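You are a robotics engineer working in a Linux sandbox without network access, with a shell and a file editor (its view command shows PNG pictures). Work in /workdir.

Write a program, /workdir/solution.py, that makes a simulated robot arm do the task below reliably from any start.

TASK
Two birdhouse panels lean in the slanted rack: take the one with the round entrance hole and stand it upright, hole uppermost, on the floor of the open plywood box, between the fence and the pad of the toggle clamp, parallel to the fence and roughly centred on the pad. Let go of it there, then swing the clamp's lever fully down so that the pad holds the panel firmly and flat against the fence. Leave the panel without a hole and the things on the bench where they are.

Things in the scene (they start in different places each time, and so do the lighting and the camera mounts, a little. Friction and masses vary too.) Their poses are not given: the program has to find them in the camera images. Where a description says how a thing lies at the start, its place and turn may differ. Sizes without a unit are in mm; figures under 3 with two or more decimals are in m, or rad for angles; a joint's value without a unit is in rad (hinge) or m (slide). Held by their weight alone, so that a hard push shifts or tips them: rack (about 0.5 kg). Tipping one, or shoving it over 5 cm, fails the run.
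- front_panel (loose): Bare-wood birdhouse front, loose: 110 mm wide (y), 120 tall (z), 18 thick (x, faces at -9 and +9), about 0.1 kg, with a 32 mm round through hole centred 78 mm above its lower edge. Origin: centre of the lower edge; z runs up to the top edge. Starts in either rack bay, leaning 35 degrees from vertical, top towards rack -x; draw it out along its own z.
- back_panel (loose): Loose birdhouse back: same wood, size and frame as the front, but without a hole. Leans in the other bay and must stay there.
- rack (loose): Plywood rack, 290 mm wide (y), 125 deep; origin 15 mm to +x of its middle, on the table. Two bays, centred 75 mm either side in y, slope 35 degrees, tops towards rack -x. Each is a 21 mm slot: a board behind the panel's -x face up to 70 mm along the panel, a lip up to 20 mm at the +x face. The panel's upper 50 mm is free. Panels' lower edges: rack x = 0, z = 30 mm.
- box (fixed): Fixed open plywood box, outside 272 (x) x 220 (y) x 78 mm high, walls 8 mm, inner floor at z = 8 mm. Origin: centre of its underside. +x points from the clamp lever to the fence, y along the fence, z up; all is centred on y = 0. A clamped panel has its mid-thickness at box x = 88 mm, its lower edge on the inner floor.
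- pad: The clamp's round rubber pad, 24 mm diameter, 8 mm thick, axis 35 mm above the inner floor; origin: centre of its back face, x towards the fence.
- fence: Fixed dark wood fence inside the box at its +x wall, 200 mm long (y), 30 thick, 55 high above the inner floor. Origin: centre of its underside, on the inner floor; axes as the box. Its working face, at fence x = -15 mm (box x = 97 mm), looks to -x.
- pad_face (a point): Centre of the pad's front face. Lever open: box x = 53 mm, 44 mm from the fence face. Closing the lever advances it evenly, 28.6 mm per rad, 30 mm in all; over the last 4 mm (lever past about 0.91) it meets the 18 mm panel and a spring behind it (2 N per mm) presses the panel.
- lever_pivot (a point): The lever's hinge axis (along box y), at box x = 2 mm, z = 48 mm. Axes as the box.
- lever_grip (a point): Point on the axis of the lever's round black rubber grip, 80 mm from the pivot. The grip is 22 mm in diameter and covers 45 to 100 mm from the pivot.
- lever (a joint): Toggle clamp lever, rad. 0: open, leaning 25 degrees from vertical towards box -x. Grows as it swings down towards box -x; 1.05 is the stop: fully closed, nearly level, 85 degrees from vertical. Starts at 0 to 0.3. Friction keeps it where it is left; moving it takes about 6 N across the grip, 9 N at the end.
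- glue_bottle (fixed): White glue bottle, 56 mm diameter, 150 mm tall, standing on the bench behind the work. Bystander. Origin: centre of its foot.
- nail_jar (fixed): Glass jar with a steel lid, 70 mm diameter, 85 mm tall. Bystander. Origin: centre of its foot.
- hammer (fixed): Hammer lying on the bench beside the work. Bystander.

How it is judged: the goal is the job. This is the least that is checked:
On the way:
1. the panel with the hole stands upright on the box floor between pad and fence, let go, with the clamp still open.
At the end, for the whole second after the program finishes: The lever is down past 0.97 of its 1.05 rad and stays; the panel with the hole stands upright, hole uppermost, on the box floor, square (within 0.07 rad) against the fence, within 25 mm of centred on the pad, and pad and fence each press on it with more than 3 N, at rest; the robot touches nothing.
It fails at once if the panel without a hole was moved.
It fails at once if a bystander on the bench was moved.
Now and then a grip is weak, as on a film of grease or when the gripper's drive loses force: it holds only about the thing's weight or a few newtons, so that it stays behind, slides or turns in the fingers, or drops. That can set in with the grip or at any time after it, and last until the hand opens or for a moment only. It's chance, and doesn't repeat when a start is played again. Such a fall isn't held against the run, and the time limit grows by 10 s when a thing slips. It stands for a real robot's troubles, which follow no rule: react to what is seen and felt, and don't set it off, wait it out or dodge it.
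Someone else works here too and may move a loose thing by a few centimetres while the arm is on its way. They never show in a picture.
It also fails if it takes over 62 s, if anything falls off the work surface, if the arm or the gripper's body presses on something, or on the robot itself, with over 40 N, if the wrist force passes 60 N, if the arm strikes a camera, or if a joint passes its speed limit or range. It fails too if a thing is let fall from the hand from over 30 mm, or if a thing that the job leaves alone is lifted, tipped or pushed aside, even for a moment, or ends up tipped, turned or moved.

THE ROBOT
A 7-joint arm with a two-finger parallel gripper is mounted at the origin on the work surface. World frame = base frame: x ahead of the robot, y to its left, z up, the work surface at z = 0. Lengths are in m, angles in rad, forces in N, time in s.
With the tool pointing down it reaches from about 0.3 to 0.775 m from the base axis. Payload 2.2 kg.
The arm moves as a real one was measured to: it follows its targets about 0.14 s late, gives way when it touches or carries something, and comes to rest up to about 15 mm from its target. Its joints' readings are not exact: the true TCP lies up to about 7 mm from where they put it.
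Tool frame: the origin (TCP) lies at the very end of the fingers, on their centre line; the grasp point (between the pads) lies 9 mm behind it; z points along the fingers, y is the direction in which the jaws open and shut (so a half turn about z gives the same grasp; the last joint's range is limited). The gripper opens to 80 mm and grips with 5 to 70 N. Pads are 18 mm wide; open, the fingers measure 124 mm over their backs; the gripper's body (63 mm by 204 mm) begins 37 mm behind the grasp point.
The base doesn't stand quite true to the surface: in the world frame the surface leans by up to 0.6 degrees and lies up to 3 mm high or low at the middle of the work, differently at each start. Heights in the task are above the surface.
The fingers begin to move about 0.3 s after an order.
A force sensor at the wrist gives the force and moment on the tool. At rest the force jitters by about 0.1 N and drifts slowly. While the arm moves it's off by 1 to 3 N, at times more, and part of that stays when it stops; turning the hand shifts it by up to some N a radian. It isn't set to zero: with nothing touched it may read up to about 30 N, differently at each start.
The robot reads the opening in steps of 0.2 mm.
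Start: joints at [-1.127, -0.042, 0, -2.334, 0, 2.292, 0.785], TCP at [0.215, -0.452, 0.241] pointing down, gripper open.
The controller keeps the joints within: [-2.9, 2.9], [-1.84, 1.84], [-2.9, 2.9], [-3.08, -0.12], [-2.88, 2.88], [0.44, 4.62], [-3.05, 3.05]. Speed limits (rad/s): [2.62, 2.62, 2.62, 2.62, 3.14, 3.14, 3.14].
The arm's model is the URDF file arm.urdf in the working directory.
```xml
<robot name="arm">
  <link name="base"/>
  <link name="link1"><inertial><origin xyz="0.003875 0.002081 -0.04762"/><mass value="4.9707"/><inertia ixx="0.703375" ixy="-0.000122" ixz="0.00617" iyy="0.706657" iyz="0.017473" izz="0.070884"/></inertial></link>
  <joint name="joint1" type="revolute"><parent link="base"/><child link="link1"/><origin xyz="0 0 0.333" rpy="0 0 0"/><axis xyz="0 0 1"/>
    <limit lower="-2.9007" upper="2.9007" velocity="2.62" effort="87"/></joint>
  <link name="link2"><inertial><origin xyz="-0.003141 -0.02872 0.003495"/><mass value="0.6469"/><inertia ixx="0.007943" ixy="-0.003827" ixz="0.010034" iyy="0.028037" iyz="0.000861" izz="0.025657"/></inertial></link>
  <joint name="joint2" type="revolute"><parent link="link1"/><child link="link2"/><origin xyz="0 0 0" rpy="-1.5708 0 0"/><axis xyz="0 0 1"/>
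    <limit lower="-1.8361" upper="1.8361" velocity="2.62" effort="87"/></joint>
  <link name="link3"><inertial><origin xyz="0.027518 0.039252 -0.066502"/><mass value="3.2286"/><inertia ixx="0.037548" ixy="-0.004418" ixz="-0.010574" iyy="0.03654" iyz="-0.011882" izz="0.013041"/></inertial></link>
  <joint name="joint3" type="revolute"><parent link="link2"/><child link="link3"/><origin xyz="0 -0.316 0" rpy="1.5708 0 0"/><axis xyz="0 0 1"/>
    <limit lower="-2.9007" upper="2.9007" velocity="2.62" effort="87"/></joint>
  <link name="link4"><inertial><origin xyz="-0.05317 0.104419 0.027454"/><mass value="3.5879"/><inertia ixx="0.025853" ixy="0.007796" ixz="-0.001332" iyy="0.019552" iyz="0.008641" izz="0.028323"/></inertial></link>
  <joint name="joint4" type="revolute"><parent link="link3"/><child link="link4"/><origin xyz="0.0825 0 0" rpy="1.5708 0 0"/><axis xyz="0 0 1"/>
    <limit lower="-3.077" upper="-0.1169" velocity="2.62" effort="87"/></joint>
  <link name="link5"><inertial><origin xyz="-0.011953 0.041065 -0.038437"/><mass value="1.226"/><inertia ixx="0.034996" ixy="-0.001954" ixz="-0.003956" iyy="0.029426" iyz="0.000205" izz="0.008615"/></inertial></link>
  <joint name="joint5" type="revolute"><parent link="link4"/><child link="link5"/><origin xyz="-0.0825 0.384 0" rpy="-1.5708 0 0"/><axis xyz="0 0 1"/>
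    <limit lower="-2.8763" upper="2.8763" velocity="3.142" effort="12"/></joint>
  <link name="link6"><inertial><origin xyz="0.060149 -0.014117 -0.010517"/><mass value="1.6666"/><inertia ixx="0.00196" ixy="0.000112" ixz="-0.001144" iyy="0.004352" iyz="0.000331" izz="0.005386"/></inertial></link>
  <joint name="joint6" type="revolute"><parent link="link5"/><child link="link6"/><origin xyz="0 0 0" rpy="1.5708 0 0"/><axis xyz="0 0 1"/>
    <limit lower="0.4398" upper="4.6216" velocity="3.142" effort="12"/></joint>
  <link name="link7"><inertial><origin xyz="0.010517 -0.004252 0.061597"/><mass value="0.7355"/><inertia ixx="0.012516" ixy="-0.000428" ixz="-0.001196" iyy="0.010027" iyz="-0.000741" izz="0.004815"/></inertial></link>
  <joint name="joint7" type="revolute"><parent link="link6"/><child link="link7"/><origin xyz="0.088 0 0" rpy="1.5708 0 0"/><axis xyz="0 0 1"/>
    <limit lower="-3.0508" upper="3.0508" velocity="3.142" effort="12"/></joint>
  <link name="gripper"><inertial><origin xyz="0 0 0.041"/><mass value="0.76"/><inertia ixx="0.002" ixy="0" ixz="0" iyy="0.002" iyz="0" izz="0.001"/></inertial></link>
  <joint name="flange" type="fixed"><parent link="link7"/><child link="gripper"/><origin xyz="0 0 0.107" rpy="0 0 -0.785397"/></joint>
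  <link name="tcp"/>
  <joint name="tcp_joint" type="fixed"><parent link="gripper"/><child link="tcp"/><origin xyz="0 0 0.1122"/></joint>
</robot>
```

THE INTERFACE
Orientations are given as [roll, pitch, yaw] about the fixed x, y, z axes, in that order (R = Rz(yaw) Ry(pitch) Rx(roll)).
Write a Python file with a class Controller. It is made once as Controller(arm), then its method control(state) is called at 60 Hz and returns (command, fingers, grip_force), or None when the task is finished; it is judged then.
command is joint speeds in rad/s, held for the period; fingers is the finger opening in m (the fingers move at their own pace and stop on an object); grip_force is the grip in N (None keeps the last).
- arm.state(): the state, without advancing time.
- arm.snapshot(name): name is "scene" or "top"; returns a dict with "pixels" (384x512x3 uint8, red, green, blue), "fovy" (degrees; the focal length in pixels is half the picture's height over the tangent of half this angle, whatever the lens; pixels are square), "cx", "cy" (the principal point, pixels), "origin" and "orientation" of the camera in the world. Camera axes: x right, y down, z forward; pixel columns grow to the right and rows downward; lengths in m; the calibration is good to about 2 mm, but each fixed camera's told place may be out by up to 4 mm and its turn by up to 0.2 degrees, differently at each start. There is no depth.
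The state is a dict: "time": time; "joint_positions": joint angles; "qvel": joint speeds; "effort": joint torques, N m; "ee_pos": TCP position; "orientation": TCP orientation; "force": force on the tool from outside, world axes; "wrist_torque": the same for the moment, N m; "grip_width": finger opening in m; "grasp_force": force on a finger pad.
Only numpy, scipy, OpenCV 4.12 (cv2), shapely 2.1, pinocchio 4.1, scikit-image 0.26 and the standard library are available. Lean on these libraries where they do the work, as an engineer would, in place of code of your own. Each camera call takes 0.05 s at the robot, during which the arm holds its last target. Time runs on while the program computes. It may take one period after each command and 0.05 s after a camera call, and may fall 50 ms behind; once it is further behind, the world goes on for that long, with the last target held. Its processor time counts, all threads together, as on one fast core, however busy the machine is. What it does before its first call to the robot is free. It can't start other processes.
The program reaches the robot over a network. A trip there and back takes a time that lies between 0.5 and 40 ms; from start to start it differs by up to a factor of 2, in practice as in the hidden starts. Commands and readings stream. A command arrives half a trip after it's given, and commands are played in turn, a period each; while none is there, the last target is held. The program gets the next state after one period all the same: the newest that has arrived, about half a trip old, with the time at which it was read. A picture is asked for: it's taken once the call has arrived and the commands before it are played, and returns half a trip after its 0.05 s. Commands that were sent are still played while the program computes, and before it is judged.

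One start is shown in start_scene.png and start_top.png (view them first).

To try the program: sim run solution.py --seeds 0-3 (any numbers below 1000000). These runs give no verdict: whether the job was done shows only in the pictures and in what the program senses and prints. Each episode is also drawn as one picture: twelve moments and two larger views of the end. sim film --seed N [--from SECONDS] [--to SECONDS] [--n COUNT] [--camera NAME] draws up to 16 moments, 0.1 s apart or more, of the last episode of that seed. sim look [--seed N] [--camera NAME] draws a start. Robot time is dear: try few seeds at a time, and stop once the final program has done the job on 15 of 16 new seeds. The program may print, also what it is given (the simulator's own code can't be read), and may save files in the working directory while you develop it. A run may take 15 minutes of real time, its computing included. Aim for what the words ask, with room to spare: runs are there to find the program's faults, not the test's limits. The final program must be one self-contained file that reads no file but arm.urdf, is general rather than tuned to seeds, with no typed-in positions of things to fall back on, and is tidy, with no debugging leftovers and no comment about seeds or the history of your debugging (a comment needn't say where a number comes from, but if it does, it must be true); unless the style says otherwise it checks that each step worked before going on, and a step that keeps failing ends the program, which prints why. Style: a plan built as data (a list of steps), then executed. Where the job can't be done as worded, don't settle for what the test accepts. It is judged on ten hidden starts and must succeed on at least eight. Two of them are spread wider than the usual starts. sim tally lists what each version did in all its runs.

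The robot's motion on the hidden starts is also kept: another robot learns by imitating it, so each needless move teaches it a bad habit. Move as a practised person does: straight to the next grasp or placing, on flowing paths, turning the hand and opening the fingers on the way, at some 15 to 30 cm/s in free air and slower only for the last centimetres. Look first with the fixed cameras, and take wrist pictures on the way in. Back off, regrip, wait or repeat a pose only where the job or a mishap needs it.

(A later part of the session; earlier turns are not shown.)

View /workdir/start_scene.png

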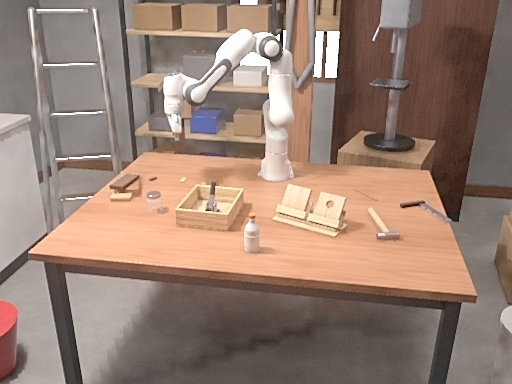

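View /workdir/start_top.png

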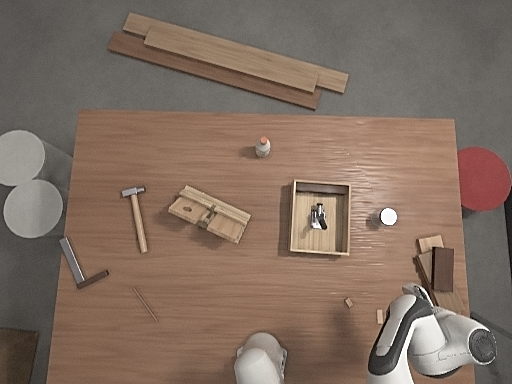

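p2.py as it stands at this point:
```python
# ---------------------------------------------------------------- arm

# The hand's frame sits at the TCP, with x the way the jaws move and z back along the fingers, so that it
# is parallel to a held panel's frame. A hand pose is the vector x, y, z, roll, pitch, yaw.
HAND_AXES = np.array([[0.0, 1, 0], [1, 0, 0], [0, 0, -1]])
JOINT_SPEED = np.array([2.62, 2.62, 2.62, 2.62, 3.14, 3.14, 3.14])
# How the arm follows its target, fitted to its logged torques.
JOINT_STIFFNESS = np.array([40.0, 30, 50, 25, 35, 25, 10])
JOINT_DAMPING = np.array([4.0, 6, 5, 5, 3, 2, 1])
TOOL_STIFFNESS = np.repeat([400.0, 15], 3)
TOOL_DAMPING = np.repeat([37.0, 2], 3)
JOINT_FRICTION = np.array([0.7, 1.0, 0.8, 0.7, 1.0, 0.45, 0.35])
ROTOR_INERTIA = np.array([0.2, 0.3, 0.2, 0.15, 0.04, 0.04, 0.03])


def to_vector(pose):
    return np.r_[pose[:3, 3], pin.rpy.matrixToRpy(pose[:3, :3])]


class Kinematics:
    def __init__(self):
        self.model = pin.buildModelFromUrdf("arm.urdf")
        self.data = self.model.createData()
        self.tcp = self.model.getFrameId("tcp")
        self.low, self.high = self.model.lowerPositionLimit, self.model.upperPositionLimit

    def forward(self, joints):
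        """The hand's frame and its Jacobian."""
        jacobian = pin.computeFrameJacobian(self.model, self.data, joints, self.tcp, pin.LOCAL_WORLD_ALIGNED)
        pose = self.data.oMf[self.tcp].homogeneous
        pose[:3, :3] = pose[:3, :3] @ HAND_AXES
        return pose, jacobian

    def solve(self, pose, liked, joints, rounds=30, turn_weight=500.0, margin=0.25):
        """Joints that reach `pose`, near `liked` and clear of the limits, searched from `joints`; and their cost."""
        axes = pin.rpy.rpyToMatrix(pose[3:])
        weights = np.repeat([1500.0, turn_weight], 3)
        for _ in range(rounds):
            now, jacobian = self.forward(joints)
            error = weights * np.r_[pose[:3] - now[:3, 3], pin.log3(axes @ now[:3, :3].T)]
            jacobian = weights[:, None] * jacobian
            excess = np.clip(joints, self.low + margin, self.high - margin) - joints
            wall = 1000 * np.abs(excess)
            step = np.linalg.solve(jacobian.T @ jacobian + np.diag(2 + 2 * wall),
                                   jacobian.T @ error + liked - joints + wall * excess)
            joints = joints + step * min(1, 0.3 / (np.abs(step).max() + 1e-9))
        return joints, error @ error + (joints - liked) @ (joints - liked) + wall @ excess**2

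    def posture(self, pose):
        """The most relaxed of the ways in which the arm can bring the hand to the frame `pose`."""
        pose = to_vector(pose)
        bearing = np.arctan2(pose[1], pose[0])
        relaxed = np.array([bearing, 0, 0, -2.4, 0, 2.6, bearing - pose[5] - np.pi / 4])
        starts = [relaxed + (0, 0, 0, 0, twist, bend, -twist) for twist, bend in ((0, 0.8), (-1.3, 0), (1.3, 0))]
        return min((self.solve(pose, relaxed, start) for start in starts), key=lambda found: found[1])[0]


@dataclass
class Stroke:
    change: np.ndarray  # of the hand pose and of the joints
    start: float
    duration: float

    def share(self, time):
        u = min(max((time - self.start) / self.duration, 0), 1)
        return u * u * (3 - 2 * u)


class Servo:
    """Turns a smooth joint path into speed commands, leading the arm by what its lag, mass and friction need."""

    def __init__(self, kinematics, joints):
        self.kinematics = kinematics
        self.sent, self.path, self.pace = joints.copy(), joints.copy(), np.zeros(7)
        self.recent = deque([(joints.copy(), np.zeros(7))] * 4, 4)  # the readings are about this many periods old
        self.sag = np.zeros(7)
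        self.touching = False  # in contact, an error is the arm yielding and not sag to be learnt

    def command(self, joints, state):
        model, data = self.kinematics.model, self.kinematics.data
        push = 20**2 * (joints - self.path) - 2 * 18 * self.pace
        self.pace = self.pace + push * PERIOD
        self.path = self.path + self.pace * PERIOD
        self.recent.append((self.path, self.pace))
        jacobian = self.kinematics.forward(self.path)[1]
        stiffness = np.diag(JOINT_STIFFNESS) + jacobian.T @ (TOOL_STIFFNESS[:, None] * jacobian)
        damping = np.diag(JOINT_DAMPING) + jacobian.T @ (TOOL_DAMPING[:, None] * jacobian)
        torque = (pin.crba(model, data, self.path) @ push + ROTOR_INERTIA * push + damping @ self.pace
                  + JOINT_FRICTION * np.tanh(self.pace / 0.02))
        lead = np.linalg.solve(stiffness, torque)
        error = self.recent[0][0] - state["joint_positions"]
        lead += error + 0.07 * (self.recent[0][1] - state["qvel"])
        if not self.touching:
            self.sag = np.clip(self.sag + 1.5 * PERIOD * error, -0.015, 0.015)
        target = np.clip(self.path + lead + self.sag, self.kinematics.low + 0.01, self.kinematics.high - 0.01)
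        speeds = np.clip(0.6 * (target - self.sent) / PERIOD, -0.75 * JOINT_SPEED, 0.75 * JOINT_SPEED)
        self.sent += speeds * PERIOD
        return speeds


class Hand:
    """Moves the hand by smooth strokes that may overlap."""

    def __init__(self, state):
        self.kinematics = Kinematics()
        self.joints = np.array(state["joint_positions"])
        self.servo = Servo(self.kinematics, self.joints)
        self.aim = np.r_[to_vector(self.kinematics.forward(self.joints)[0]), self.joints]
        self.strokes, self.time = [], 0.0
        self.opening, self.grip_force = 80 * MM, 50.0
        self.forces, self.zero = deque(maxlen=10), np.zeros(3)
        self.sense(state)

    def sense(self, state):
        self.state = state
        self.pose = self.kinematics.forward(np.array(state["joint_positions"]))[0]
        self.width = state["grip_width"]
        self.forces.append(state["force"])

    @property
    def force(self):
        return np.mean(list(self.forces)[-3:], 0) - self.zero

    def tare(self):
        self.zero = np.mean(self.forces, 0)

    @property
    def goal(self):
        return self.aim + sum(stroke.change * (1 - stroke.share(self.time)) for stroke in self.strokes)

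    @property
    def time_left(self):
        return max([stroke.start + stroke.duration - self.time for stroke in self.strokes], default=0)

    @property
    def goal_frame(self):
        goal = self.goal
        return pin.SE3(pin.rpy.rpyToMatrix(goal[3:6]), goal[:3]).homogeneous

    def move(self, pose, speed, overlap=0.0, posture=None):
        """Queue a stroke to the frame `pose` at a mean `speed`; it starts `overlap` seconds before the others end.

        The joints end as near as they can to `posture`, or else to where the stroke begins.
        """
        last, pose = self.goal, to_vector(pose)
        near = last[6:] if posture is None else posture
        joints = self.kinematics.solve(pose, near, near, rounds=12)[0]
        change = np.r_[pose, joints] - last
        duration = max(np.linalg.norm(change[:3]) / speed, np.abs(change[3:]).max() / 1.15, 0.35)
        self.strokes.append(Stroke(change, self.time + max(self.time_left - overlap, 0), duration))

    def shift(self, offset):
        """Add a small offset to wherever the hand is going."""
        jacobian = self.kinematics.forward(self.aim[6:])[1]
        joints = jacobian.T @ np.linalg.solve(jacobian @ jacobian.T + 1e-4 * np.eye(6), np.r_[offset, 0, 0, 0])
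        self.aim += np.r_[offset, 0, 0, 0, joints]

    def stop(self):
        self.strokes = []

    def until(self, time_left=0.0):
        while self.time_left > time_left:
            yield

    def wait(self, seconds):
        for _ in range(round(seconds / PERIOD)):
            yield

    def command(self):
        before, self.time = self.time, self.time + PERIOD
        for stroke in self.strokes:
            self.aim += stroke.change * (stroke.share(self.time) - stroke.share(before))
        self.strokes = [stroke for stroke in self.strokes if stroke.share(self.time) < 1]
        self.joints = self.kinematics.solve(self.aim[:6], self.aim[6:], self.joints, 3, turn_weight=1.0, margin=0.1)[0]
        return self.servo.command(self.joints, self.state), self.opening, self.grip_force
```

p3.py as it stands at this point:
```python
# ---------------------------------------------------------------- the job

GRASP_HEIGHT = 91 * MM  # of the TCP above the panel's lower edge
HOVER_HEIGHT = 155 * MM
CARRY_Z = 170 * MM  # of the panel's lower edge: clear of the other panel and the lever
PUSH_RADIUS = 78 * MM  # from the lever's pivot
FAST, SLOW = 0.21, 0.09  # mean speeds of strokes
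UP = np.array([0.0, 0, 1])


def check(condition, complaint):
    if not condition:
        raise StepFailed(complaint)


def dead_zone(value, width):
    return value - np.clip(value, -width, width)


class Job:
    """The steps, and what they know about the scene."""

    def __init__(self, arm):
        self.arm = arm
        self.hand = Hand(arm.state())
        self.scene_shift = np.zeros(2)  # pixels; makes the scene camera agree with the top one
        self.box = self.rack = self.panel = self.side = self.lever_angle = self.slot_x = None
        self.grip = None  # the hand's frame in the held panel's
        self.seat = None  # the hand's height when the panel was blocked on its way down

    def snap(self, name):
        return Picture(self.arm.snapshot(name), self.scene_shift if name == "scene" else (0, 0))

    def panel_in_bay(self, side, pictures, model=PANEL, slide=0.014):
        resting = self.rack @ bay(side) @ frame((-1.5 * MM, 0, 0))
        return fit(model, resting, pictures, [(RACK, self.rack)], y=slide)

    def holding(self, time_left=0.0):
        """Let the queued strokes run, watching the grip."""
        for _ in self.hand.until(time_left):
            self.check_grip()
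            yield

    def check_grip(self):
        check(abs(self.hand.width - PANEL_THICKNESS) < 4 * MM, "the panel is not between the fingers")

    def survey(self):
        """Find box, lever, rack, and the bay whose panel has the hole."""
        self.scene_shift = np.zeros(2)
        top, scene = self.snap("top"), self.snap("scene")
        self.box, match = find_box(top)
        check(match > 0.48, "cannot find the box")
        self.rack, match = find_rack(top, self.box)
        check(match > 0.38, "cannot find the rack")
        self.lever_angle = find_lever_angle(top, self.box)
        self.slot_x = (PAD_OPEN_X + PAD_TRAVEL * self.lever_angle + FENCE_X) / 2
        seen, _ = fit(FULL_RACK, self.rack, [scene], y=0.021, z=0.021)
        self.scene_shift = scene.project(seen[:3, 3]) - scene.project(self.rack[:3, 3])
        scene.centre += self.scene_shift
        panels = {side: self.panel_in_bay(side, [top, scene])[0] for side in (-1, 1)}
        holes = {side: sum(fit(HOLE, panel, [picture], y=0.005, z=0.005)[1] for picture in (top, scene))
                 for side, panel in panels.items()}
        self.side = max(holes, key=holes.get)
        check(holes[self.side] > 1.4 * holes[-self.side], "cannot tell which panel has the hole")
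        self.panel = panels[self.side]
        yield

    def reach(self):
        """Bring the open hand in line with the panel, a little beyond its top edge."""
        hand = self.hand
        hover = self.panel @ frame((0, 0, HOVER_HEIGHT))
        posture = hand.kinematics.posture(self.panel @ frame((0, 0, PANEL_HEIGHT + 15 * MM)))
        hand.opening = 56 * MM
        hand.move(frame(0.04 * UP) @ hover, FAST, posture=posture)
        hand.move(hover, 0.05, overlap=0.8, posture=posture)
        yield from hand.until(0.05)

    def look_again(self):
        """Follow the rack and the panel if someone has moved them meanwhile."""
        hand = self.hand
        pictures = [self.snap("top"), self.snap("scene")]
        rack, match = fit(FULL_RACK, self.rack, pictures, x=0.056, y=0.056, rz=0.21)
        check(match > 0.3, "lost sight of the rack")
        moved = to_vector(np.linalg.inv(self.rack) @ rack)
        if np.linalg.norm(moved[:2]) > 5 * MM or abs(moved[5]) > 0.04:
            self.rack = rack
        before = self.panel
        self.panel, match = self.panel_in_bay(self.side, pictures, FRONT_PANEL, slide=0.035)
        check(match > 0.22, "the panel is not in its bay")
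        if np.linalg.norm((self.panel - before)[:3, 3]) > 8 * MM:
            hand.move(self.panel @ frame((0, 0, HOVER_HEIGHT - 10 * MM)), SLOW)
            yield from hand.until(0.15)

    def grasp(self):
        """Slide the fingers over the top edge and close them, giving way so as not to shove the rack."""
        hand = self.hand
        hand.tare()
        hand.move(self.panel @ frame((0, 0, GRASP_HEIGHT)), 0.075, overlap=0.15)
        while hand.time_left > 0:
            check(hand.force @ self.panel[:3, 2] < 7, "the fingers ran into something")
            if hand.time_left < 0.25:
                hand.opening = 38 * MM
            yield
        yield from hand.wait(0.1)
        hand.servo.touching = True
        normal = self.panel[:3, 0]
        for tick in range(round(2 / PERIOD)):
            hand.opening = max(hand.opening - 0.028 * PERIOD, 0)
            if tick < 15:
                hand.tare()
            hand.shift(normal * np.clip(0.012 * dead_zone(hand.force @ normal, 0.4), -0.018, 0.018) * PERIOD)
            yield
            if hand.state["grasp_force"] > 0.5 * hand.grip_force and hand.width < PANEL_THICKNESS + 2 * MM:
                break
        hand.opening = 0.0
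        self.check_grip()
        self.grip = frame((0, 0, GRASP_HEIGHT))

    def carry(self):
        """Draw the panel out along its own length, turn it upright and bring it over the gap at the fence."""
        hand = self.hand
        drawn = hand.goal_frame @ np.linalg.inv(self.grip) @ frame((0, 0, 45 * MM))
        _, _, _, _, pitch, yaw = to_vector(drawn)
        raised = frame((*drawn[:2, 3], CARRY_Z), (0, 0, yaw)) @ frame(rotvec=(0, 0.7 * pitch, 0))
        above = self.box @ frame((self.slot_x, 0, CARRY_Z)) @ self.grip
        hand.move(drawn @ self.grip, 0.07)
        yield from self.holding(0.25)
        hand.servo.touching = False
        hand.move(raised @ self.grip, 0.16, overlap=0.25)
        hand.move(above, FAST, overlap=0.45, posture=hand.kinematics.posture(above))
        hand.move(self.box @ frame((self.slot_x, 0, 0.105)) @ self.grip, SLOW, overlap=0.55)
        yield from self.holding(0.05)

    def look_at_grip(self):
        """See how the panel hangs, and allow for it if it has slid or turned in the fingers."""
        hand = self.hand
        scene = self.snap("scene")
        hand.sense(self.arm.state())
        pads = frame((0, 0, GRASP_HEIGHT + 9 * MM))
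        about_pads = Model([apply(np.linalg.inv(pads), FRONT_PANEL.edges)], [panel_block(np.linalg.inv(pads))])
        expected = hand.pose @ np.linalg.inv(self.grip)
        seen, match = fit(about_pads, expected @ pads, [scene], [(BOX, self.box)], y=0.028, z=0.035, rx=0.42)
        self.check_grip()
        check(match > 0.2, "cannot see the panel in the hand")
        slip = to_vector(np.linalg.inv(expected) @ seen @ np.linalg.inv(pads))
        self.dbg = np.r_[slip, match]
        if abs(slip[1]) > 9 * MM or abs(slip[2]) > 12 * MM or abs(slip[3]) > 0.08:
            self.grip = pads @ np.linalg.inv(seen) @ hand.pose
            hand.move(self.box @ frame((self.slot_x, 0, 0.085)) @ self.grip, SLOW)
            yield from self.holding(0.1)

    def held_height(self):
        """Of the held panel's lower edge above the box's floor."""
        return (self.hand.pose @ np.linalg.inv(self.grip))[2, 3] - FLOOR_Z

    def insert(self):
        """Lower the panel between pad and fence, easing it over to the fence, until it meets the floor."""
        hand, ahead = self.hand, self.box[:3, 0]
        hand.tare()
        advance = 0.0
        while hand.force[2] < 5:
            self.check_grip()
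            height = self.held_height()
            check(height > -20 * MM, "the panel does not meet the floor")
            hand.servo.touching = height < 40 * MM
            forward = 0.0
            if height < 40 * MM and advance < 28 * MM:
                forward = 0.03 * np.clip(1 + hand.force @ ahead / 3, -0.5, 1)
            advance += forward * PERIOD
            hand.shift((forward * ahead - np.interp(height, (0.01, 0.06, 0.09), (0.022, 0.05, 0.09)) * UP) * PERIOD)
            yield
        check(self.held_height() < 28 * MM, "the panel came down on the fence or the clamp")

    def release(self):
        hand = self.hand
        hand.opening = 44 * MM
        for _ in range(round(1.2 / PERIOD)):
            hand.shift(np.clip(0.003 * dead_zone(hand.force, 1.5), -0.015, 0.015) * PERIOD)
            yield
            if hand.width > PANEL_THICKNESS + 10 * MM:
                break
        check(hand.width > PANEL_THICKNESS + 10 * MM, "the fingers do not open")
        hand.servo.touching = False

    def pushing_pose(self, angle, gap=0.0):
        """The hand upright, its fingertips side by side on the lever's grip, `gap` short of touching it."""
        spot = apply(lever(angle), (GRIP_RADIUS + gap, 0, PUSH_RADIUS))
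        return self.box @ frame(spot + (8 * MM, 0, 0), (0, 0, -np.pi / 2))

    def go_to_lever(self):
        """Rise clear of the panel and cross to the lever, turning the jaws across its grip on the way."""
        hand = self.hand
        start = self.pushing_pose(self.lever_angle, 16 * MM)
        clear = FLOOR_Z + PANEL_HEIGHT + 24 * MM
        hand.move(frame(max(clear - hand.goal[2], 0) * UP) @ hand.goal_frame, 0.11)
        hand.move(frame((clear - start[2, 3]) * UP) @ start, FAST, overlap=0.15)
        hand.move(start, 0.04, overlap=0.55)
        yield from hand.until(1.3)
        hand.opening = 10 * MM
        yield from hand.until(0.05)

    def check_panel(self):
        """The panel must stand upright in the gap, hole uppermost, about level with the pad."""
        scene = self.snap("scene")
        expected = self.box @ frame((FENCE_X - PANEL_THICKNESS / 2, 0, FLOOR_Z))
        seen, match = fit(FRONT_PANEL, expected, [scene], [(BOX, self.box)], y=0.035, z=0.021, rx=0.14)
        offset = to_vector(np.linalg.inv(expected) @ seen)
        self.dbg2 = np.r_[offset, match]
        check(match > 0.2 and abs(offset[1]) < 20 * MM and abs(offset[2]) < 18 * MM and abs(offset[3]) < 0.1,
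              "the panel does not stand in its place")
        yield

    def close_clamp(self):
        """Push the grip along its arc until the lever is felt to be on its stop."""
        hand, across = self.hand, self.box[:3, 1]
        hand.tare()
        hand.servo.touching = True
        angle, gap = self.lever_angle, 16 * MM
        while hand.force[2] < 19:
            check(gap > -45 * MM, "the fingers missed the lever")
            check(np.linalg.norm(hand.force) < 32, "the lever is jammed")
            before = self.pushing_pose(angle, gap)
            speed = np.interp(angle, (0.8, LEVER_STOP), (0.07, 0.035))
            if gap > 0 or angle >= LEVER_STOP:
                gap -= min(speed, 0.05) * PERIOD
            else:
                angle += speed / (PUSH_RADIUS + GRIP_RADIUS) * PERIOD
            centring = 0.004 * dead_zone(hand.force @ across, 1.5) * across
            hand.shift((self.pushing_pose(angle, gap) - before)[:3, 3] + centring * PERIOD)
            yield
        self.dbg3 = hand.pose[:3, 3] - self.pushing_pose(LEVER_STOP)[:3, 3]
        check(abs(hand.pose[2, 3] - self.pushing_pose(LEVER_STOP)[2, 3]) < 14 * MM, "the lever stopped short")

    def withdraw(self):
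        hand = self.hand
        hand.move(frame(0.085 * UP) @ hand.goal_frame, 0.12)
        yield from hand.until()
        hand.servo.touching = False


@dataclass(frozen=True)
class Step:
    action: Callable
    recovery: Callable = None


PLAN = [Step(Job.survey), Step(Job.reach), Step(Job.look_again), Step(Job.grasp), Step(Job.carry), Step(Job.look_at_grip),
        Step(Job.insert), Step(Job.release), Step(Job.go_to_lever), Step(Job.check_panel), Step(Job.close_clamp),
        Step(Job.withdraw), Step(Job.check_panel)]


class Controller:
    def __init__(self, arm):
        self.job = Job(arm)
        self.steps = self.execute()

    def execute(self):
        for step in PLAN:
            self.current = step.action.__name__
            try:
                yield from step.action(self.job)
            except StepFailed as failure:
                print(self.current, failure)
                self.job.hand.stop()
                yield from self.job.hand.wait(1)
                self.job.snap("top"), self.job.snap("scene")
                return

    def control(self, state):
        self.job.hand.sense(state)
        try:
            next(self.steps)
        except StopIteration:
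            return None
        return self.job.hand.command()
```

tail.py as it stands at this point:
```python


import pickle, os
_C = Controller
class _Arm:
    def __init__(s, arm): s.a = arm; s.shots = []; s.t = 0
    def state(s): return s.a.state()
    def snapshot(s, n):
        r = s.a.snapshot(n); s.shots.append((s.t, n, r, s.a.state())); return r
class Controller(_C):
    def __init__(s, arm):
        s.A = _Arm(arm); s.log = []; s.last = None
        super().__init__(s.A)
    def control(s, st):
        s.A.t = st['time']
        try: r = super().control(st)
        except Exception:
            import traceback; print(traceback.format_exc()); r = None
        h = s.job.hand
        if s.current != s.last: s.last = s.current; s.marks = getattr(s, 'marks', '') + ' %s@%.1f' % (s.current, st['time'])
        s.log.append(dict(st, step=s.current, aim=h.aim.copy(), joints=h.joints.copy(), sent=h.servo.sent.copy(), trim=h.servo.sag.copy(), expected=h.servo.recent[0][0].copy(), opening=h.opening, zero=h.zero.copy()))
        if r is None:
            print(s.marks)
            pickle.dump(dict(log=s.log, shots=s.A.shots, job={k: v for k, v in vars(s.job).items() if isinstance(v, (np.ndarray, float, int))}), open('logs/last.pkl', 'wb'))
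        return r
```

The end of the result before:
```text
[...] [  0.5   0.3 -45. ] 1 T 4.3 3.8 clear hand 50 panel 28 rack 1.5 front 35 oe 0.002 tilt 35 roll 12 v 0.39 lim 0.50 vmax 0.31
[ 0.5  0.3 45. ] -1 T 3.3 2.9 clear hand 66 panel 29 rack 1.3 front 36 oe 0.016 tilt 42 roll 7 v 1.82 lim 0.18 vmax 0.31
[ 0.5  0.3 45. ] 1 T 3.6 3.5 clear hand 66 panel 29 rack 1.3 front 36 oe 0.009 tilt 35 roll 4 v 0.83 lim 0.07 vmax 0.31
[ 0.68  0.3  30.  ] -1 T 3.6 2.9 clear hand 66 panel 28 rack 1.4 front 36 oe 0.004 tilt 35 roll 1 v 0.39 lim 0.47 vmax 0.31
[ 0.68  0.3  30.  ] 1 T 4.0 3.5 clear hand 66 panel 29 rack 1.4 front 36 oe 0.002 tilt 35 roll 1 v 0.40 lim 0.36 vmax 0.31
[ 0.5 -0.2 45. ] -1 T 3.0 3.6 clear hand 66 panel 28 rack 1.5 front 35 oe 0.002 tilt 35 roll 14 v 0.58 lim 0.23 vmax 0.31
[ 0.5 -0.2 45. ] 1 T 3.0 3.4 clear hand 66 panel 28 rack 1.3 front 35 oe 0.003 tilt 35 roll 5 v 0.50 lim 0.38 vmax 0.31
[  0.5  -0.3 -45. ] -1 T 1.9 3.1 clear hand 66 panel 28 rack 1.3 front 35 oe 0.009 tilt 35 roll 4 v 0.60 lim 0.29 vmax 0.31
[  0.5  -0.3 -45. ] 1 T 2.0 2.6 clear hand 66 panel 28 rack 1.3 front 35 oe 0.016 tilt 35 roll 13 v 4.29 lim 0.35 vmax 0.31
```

```bash
cd /workdir; python3 - <<'E'
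s=open('p2.py').read()
i=s.index('class Kinematics'); j=s.index('class Servo'); k=s.index('class Hand:')
kin='''class Kinematics:
    def __init__(self):
        self.model = pin.buildModelFromUrdf("arm.urdf")
        self.data = self.model.createData()
        self.tcp = self.model.getFrameId("tcp")
        self.low, self.high = self.model.lowerPositionLimit, self.model.upperPositionLimit

    def forward(self, joints):
        """The hand's frame and its Jacobian."""
        jacobian = pin.computeFrameJacobian(self.model, self.data, joints, self.tcp, pin.LOCAL_WORLD_ALIGNED)
        pose = self.data.oMf[self.tcp].homogeneous
        pose[:3, :3] = pose[:3, :3] @ HAND_AXES
        return pose, jacobian

    def solve(self, pose, liked, joints, rounds):
        """Joints that reach `pose`, near `liked` and clear of the limits, searched from `joints`; and their cost."""
        weights = np.repeat([1500.0, 500.0], 3)
        for _ in range(rounds):
            now, jacobian = self.forward(joints)
            error = weights * np.r_[(pose - now)[:3, 3], pin.log3(pose[:3, :3] @ now[:3, :3].T)]
            jacobian = weights[:, None] * jacobian
            excess = np.clip(joints, self.low + 0.2, self.high - 0.2) - joints
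            wall = 600 * np.abs(excess)
            step = np.linalg.solve(jacobian.T @ jacobian + np.diag(4 + 3 * wall),
                                   jacobian.T @ error + liked - joints + wall * excess)
            joints = joints + step * min(1, 0.3 / (np.abs(step).max() + 1e-9))
        return joints, error @ error + (joints - liked) @ (joints - liked) + wall @ excess**2

    def posture(self, pose):
        """The most relaxed of the ways in which the arm can bring the hand to `pose`."""
        x, y, _, _, _, yaw = to_vector(pose)
        bearing = np.arctan2(y, x)
        relaxed = np.array([bearing, 0, 0, -2.4, 0, 2.6, bearing - yaw - np.pi / 4])
        starts = [relaxed + (0, 0, 0, 0, twist, bend, -twist) for twist, bend in ((0, 0.8), (-1.3, 0), (1.3, 0))]
        return min((self.solve(pose, relaxed, start, 40) for start in starts), key=lambda found: found[1])[0]


@dataclass
class Stroke:
    change: np.ndarray  # of the joints
    start: float
    duration: float

    def share(self, time):
        u = min(max((time - self.start) / self.duration, 0), 1)
        return u * u * (3 - 2 * u)


'''
hand='''class Hand:
    """Moves the hand by smooth strokes that may overlap, and keeps its readings."""

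    def __init__(self, state):
        self.kinematics = Kinematics()
        self.joints = np.array(state["joint_positions"])
        self.servo = Servo(self.kinematics, self.joints)
        self.strokes, self.time = [], 0.0
        self.opening, self.grip_force = 80 * MM, 50.0
        self.forces, self.zero = deque(maxlen=10), np.zeros(3)
        self.sense(state)

    def sense(self, state):
        self.state = state
        self.pose = self.kinematics.forward(np.array(state["joint_positions"]))[0]
        self.width = state["grip_width"]
        self.forces.append(state["force"])

    @property
    def force(self):
        return np.mean(list(self.forces)[-3:], 0) - self.zero

    def tare(self):
        self.zero = np.mean(self.forces, 0)

    @property
    def goal_joints(self):
        return self.joints + sum(stroke.change * (1 - stroke.share(self.time)) for stroke in self.strokes)

    @property
    def goal(self):
        """The hand's frame once the queued strokes are done."""
        return self.kinematics.forward(self.goal_joints)[0]

    @property
    def time_left(self):
        return max([stroke.start + stroke.duration - self.time for stroke in self.strokes], default=0)

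    def move(self, pose, speed, overlap=0.0, posture=None):
        """Queue a stroke to `pose` at a mean `speed`; it starts `overlap` seconds before the others end.

        The joints end as near as they can to `posture`, or else to where the stroke begins.
        """
        last = self.goal_joints
        near = last if posture is None else posture
        joints = self.kinematics.solve(pose, near, near, 10)[0]
        check(np.linalg.norm((self.kinematics.forward(joints)[0] - pose)[:3, 3]) < 3 * MM, "a pose is out of reach")
        way = [self.kinematics.forward(point)[0][:3, 3] for point in np.linspace(last, joints, 6)]
        length = np.linalg.norm(np.diff(way, axis=0), axis=1).sum()
        duration = max(length / speed, (np.abs(joints - last) / JOINT_SPEED).max() / 0.4, 0.35)
        self.strokes.append(Stroke(joints - last, self.time + max(self.time_left - overlap, 0), duration))

    def shift(self, offset):
        """Add a small offset to wherever the hand is going."""
        jacobian = self.kinematics.forward(self.joints)[1]
        twist = np.r_[offset, 0, 0, 0]
        self.joints = self.joints + jacobian.T @ np.linalg.solve(jacobian @ jacobian.T + 1e-4 * np.eye(6), twist)

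    def stop(self):
        self.strokes = []

    def until(self, time_left=0.0):
        while self.time_left > time_left:
            yield

    def wait(self, seconds):
        for _ in range(round(seconds / PERIOD)):
            yield

    def command(self):
        before, self.time = self.time, self.time + PERIOD
        for stroke in self.strokes:
            self.joints = self.joints + stroke.change * (stroke.share(self.time) - stroke.share(before))
        self.strokes = [stroke for stroke in self.strokes if stroke.share(self.time) < 1]
        return self.servo.command(self.joints, self.state), self.opening, self.grip_force


'''
s=s[:i]+kin+s[j:k]+hand
s=s.replace(''' so that it
# is parallel to a held panel's frame. A hand pose is the vector x, y, z, roll, pitch, yaw.''',''' so that it
# is parallel to a held panel's frame.''').replace('''def to_vector(pose):
''','''def to_vector(pose):
    """x, y, z, roll, pitch, yaw."""
''')
open('p2.py','w').write(s)
s=open('p3.py').read()
c='''def check(condition, complaint):
    if not condition:
        raise StepFailed(complaint)


'''
s=s.replace(c,'').replace('goal_frame','goal').replace('hand.goal[2]','hand.goal[2, 3]');open('p3.py','w').write(s)
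s=open('p1.py').read().replace("    pass\n\n\n","    pass\n\n\n"+c);open('p1.py','w').write(s)
s=open('tail.py').read().replace("aim=h.aim.copy(), ","");open('tail.py','w').write(s)
s=open('off2.py').read()
s=s.replace("    tilt=","    dev=max(np.linalg.norm(apply(np.linalg.inv(j.panel),t[:3,3])[:2]) for t in T[n=='down'])*1e3\n    tilt=").replace("'v %.2f'","'dev %.1f zmax %.2f'%(dev,T[:,2,3].max()),'v %.2f'");open('off2.py','w').write(s)
E
OPENBLAS_NUM_THREADS=1 python3 off2.py
```

```text
[ 0.63  0.25 -3.53] -1 T 3.7 2.5 clear hand 14 panel 28 rack -0.6 front 35 oe 0.014 tilt 35 roll 7 dev 3.8 zmax 0.26 v 0.60 lim 0.57 vmax 0.31
[ 0.63  0.25 -3.53] 1 T 4.5 3.1 clear hand 21 panel 27 rack 0.1 front 35 oe 0.007 tilt 35 roll 5 dev 2.7 zmax 0.25 v 0.37 lim 0.74 vmax 0.31
[ 0.61 -0.12 20.75] -1 T 2.1 3.1 clear hand 66 panel 27 rack -0.0 front 35 oe 0.007 tilt 35 roll 6 dev 2.9 zmax 0.25 v 0.60 lim 0.74 vmax 0.31
[ 0.61 -0.12 20.75] 1 T 2.6 2.5 clear hand 66 panel 28 rack 0.9 front 36 oe 0.014 tilt 35 roll 7 dev 1.2 zmax 0.26 v 0.62 lim 0.12 vmax 0.32
[0.57 0.26 4.78] -1 T 3.6 3.6 clear hand 25 panel 11 rack -4.0 front 35 oe 0.018 tilt 36 roll 5 dev 5.0 zmax 0.24 v 0.60 lim 0.43 vmax 0.32
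[0.57 0.26 4.78] 1 T 4.4 3.1 clear hand 3 panel 29 rack -0.5 front 35 oe 0.011 tilt 35 roll 6 dev 3.4 zmax 0.25 v 0.49 lim 0.61 vmax 0.31
[ 0.48 -0.16  4.75] -1 T 2.7 3.8 clear hand 64 panel 27 rack 1.0 front 36 oe 0.058 tilt 35 roll 7 dev 12.2 zmax 0.26 v 0.60 lim 0.04 vmax 0.32
[ 0.48 -0.16  4.75] 1 T 2.1 4.6 clear hand 56 panel 28 rack 0.3 front 35 oe 0.013 tilt 54 roll 12 dev 3.5 zmax 0.35 v 0.60 lim 0.11 vmax 0.41
[0.58 0.15 4.28] -1 T 3.1 2.2 clear hand 64 panel 28 rack 0.4 front 35 oe 0.005 tilt 35 roll 2 dev 2.3 zmax 0.26 v 0.53 lim 0.33 vmax 0.33
[0.58 0.15 4.28] 1 T 3.8 3.2 clear hand 19 panel 28 rack -1.0 front 35 oe 0.018 tilt 36 roll 6 dev 5.0 zmax 0.24 v 0.60 lim 0.47 vmax 0.31
[  0.57  -0.19 -28.  ] -1 T 1.6 3.3 clear hand 66 panel 28 rack 0.5 front 35 oe 0.003 tilt 35 roll 2 dev 2.1 zmax 0.26 v 0.52 lim 0.34 vmax 0.33
[  0.57  -0.19 -28.  ] 1 T 2.4 2.9 clear hand 25 panel 27 rack -0.9 front 34 oe 0.018 tilt 36 roll 3 dev 5.0 zmax 0.24 v 0.60 lim 0.47 vmax 0.32
[ 0.57  0.24 18.09] -1 T 3.5 2.1 clear hand 44 panel 29 rack 0.5 front 35 oe 0.003 tilt 35 roll 1 dev 2.0 zmax 0.25 v 0.50 lim 0.41 vmax 0.32
[ 0.57  0.24 18.09] 1 T 4.2 3.5 clear hand 42 panel 9 rack -0.5 front 35 oe 0.015 tilt 35 roll 3 dev 4.0 zmax 0.24 v 0.60 lim 0.49 vmax 0.32
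[ 0.6  -0.25 -1.44] -1 T 1.8 4.0 clear hand 66 panel 29 rack -0.2 front 35 oe 0.009 tilt 35 roll 7 dev 3.1 zmax 0.25 v 0.60 lim 0.71 vmax 0.31
[ 0.6  -0.25 -1.44] 1 T 2.1 3.4 clear hand 57 panel 28 rack -0.7 front 35 oe 0.016 tilt 36 roll 4 dev 4.4 zmax 0.24 v 0.60 lim 0.50 vmax 0.33
[  0.48   0.16 -22.65] -1 T 3.1 2.4 clear hand 66 panel 28 rack 0.6 front 35 oe 0.004 tilt 36 roll 13 dev 2.3 zmax 0.28 v 0.74 lim 0.25 vmax 0.32
[  0.48   0.16 -22.65] 1 T 4.0 2.9 clear hand 57 panel 29 rack 0.8 front 35 oe 0.003 tilt 35 roll 11 dev 2.0 zmax 0.26 v 0.55 lim 0.60 vmax 0.32
[  0.65  -0.3  -11.72] -1 T 1.7 4.4 clear hand 66 panel 28 rack 0.1 front 35 oe 0.007 tilt 35 roll 6 dev 2.5 zmax 0.26 v 0.58 lim 0.74 vmax 0.32
[  0.65  -0.3  -11.72] 1 T 2.2 3.7 clear hand 66 panel 28 rack 0.4 front 35 oe 0.006 tilt 35 roll 5 dev 2.0 zmax 0.26 v 0.39 lim 0.70 vmax 0.32
[  0.5    0.1  -14.19] -1 T 3.1 4.3 clear hand 66 panel 29 rack 0.1 front 35 oe 0.014 tilt 55 roll 12 dev 3.9 zmax 0.37 v 0.60 lim 0.14 vmax 0.34
[  0.5    0.1  -14.19] 1 T 3.6 3.1 clear hand 53 panel 29 rack 0.7 front 35 oe 0.002 tilt 35 roll 11 dev 2.1 zmax 0.27 v 0.65 lim 0.46 vmax 0.33
[0.43 0.34 0.28] -1 T 4.7 4.3 clear hand 66 panel 28 rack -0.1 front 35 oe 0.009 tilt 52 roll 18 dev 3.3 zmax 0.34 v 0.60 lim 0.41 vmax 0.32
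[0.43 0.34 0.28] 1 T 4.9 3.9 clear hand 52 panel 28 rack 0.8 front 35 oe 0.003 tilt 35 roll 8 dev 1.9 zmax 0.26 v 0.49 lim 0.67 vmax 0.32
[ 0.46 -0.25 -9.81] -1 T 1.7 5.2 clear hand 66 panel 25 rack -0.1 front 35 oe 0.010 tilt 54 roll 4 dev 3.6 zmax 0.35 v 0.60 lim 0.40 vmax 0.38
[ 0.46 -0.25 -9.81] 1 T 1.8 3.2 clear hand 52 panel 16 rack 0.2 front 35 oe 0.010 tilt 35 roll 6 dev 3.1 zmax 0.27 v 0.49 lim 0.15 vmax 0.43
[  0.59  -0.16 -33.44] -1 T 2.1 3.7 clear hand 60 panel -9 rack -4.0 front 35 oe 0.015 tilt 35 roll 6 dev 4.1 zmax 0.24 v 0.60 lim 0.39 vmax 0.35
[  0.59  -0.16 -33.44] 1 T 2.6 2.2 clear hand 6 panel 28 rack -0.6 front 27 oe 0.013 tilt 36 roll 7 dev 3.7 zmax 0.25 v 0.60 lim 0.55 vmax 0.33
[ 0.53 -0.15 -4.  ] -1 T 1.9 3.9 clear hand 23 panel -2 rack -4.8 front 34 oe 0.027 tilt 36 roll 6 dev 7.6 zmax 0.24 v 0.60 lim 0.42 vmax 0.33
[ 0.53 -0.15 -4.  ] 1 T 2.2 2.4 clear hand 58 panel 28 rack 0.3 front 35 oe 0.004 tilt 35 roll 3 dev 2.5 zmax 0.26 v 0.53 lim 0.19 vmax 0.33
[  0.49   0.16 -20.28] -1 T 3.7 4.1 clear hand 66 panel 28 rack -0.4 front 35 oe 0.012 tilt 53 roll 18 dev 4.1 zmax 0.35 v 0.60 lim 0.37 vmax 0.33
[  0.49   0.16 -20.28] 1 T 3.9 3.4 clear hand 55 panel 28 rack 0.8 front 35 oe 0.003 tilt 35 roll 10 dev 2.1 zmax 0.26 v 0.52 lim 0.59 vmax 0.32
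[ 0.64 -0.11 42.09] -1 T 2.6 3.2 clear hand 66 panel 28 rack 1.2 front 36 oe 0.001 tilt 35 roll 9 dev 1.1 zmax 0.26 v 0.60 lim 0.51 vmax 0.32
[ 0.64 -0.11 42.09] 1 T 2.7 2.6 clear hand 66 panel 29 rack 0.9 front 35 oe 0.004 tilt 35 roll 11 dev 1.7 zmax 0.26 v 0.60 lim 0.16 vmax 0.32
[ 0.47  0.25 17.16] -1 T 3.4 2.9 clear hand 66 panel 28 rack 0.3 front 35 oe 0.003 tilt 35 roll 2 dev 2.6 zmax 0.27 v 0.52 lim 0.13 vmax 0.33
[ 0.47  0.25 17.16] 1 T 4.7 5.2 clear hand 58 panel 26 rack -1.1 front 35 oe 0.021 tilt 57 roll 18 dev 6.1 zmax 0.36 v 0.60 lim 0.20 vmax 0.32
[ 0.52 -0.09  3.25] -1 T 2.2 4.6 clear hand 61 panel 23 rack -1.2 front 35 oe 0.021 tilt 56 roll 6 dev 6.3 zmax 0.36 v 0.60 lim 0.31 vmax 0.38
[ 0.52 -0.09  3.25] 1 T 2.4 2.3 clear hand 59 panel 27 rack 0.3 front 35 oe 0.005 tilt 35 roll 3 dev 2.7 zmax 0.27 v 0.55 lim 0.12 vmax 0.33
[ 0.62 -0.15 12.  ] -1 T 2.0 3.5 clear hand 66 panel 28 rack -0.1 front 35 oe 0.008 tilt 35 roll 11 dev 3.0 zmax 0.25 v 0.58 lim 0.74 vmax 0.32
[ 0.62 -0.15 12.  ] 1 T 2.4 3.1 clear hand 56 panel 29 rack -1.0 front 35 oe 0.018 tilt 36 roll 9 dev 4.7 zmax 0.25 v 0.60 lim 0.47 vmax 0.32
[ 0.56 -0.15 28.75] -1 T 2.7 3.0 clear hand 66 panel 29 rack 1.0 front 36 oe 0.002 tilt 35 roll 9 dev 1.5 zmax 0.26 v 0.60 lim 0.29 vmax 0.32
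[ 0.56 -0.15 28.75] 1 T 2.7 2.4 clear hand 66 panel 27 rack 0.8 front 35 oe 0.010 tilt 35 roll 10 dev 2.0 zmax 0.26 v 0.73 lim 0.00 vmax 0.32
[  0.57   0.22 -27.25] -1 T 3.6 2.5 clear hand 59 panel 29 rack 0.8 front 35 oe 0.003 tilt 35 roll 9 dev 2.1 zmax 0.26 v 0.60 lim 0.57 vmax 0.32
[  0.57   0.22 -27.25] 1 T 4.5 3.2 clear hand 54 panel 28 rack 1.2 front 35 oe 0.001 tilt 35 roll 8 dev 1.2 zmax 0.26 v 0.37 lim 0.74 vmax 0.32
[ 0.59 -0.25 -8.75] -1 T 1.6 3.7 clear hand 66 panel 29 rack -0.4 front 35 oe 0.012 tilt 35 roll 6 dev 3.4 zmax 0.25 v 0.58 lim 0.63 vmax 0.31
[ 0.59 -0.25 -8.75] 1 T 2.1 3.0 clear hand 62 panel 22 rack 0.1 front 35 oe 0.010 tilt 35 roll 6 dev 2.9 zmax 0.26 v 0.42 lim 0.48 vmax 0.33
Traceback (most recent call last):
  File "/workdir/off2.py", line 20, in <module>
    for n in seq():
             ~~~^^
  File "/workdir/off2.py", line 19, in seq
    for _ in g: yield n
             ^
  File "<string>", line 124, in carry
  File "<string>", line 147, in move
  File "<string>", line 37, in check
off.StepFailed: a pose is out of reach
```

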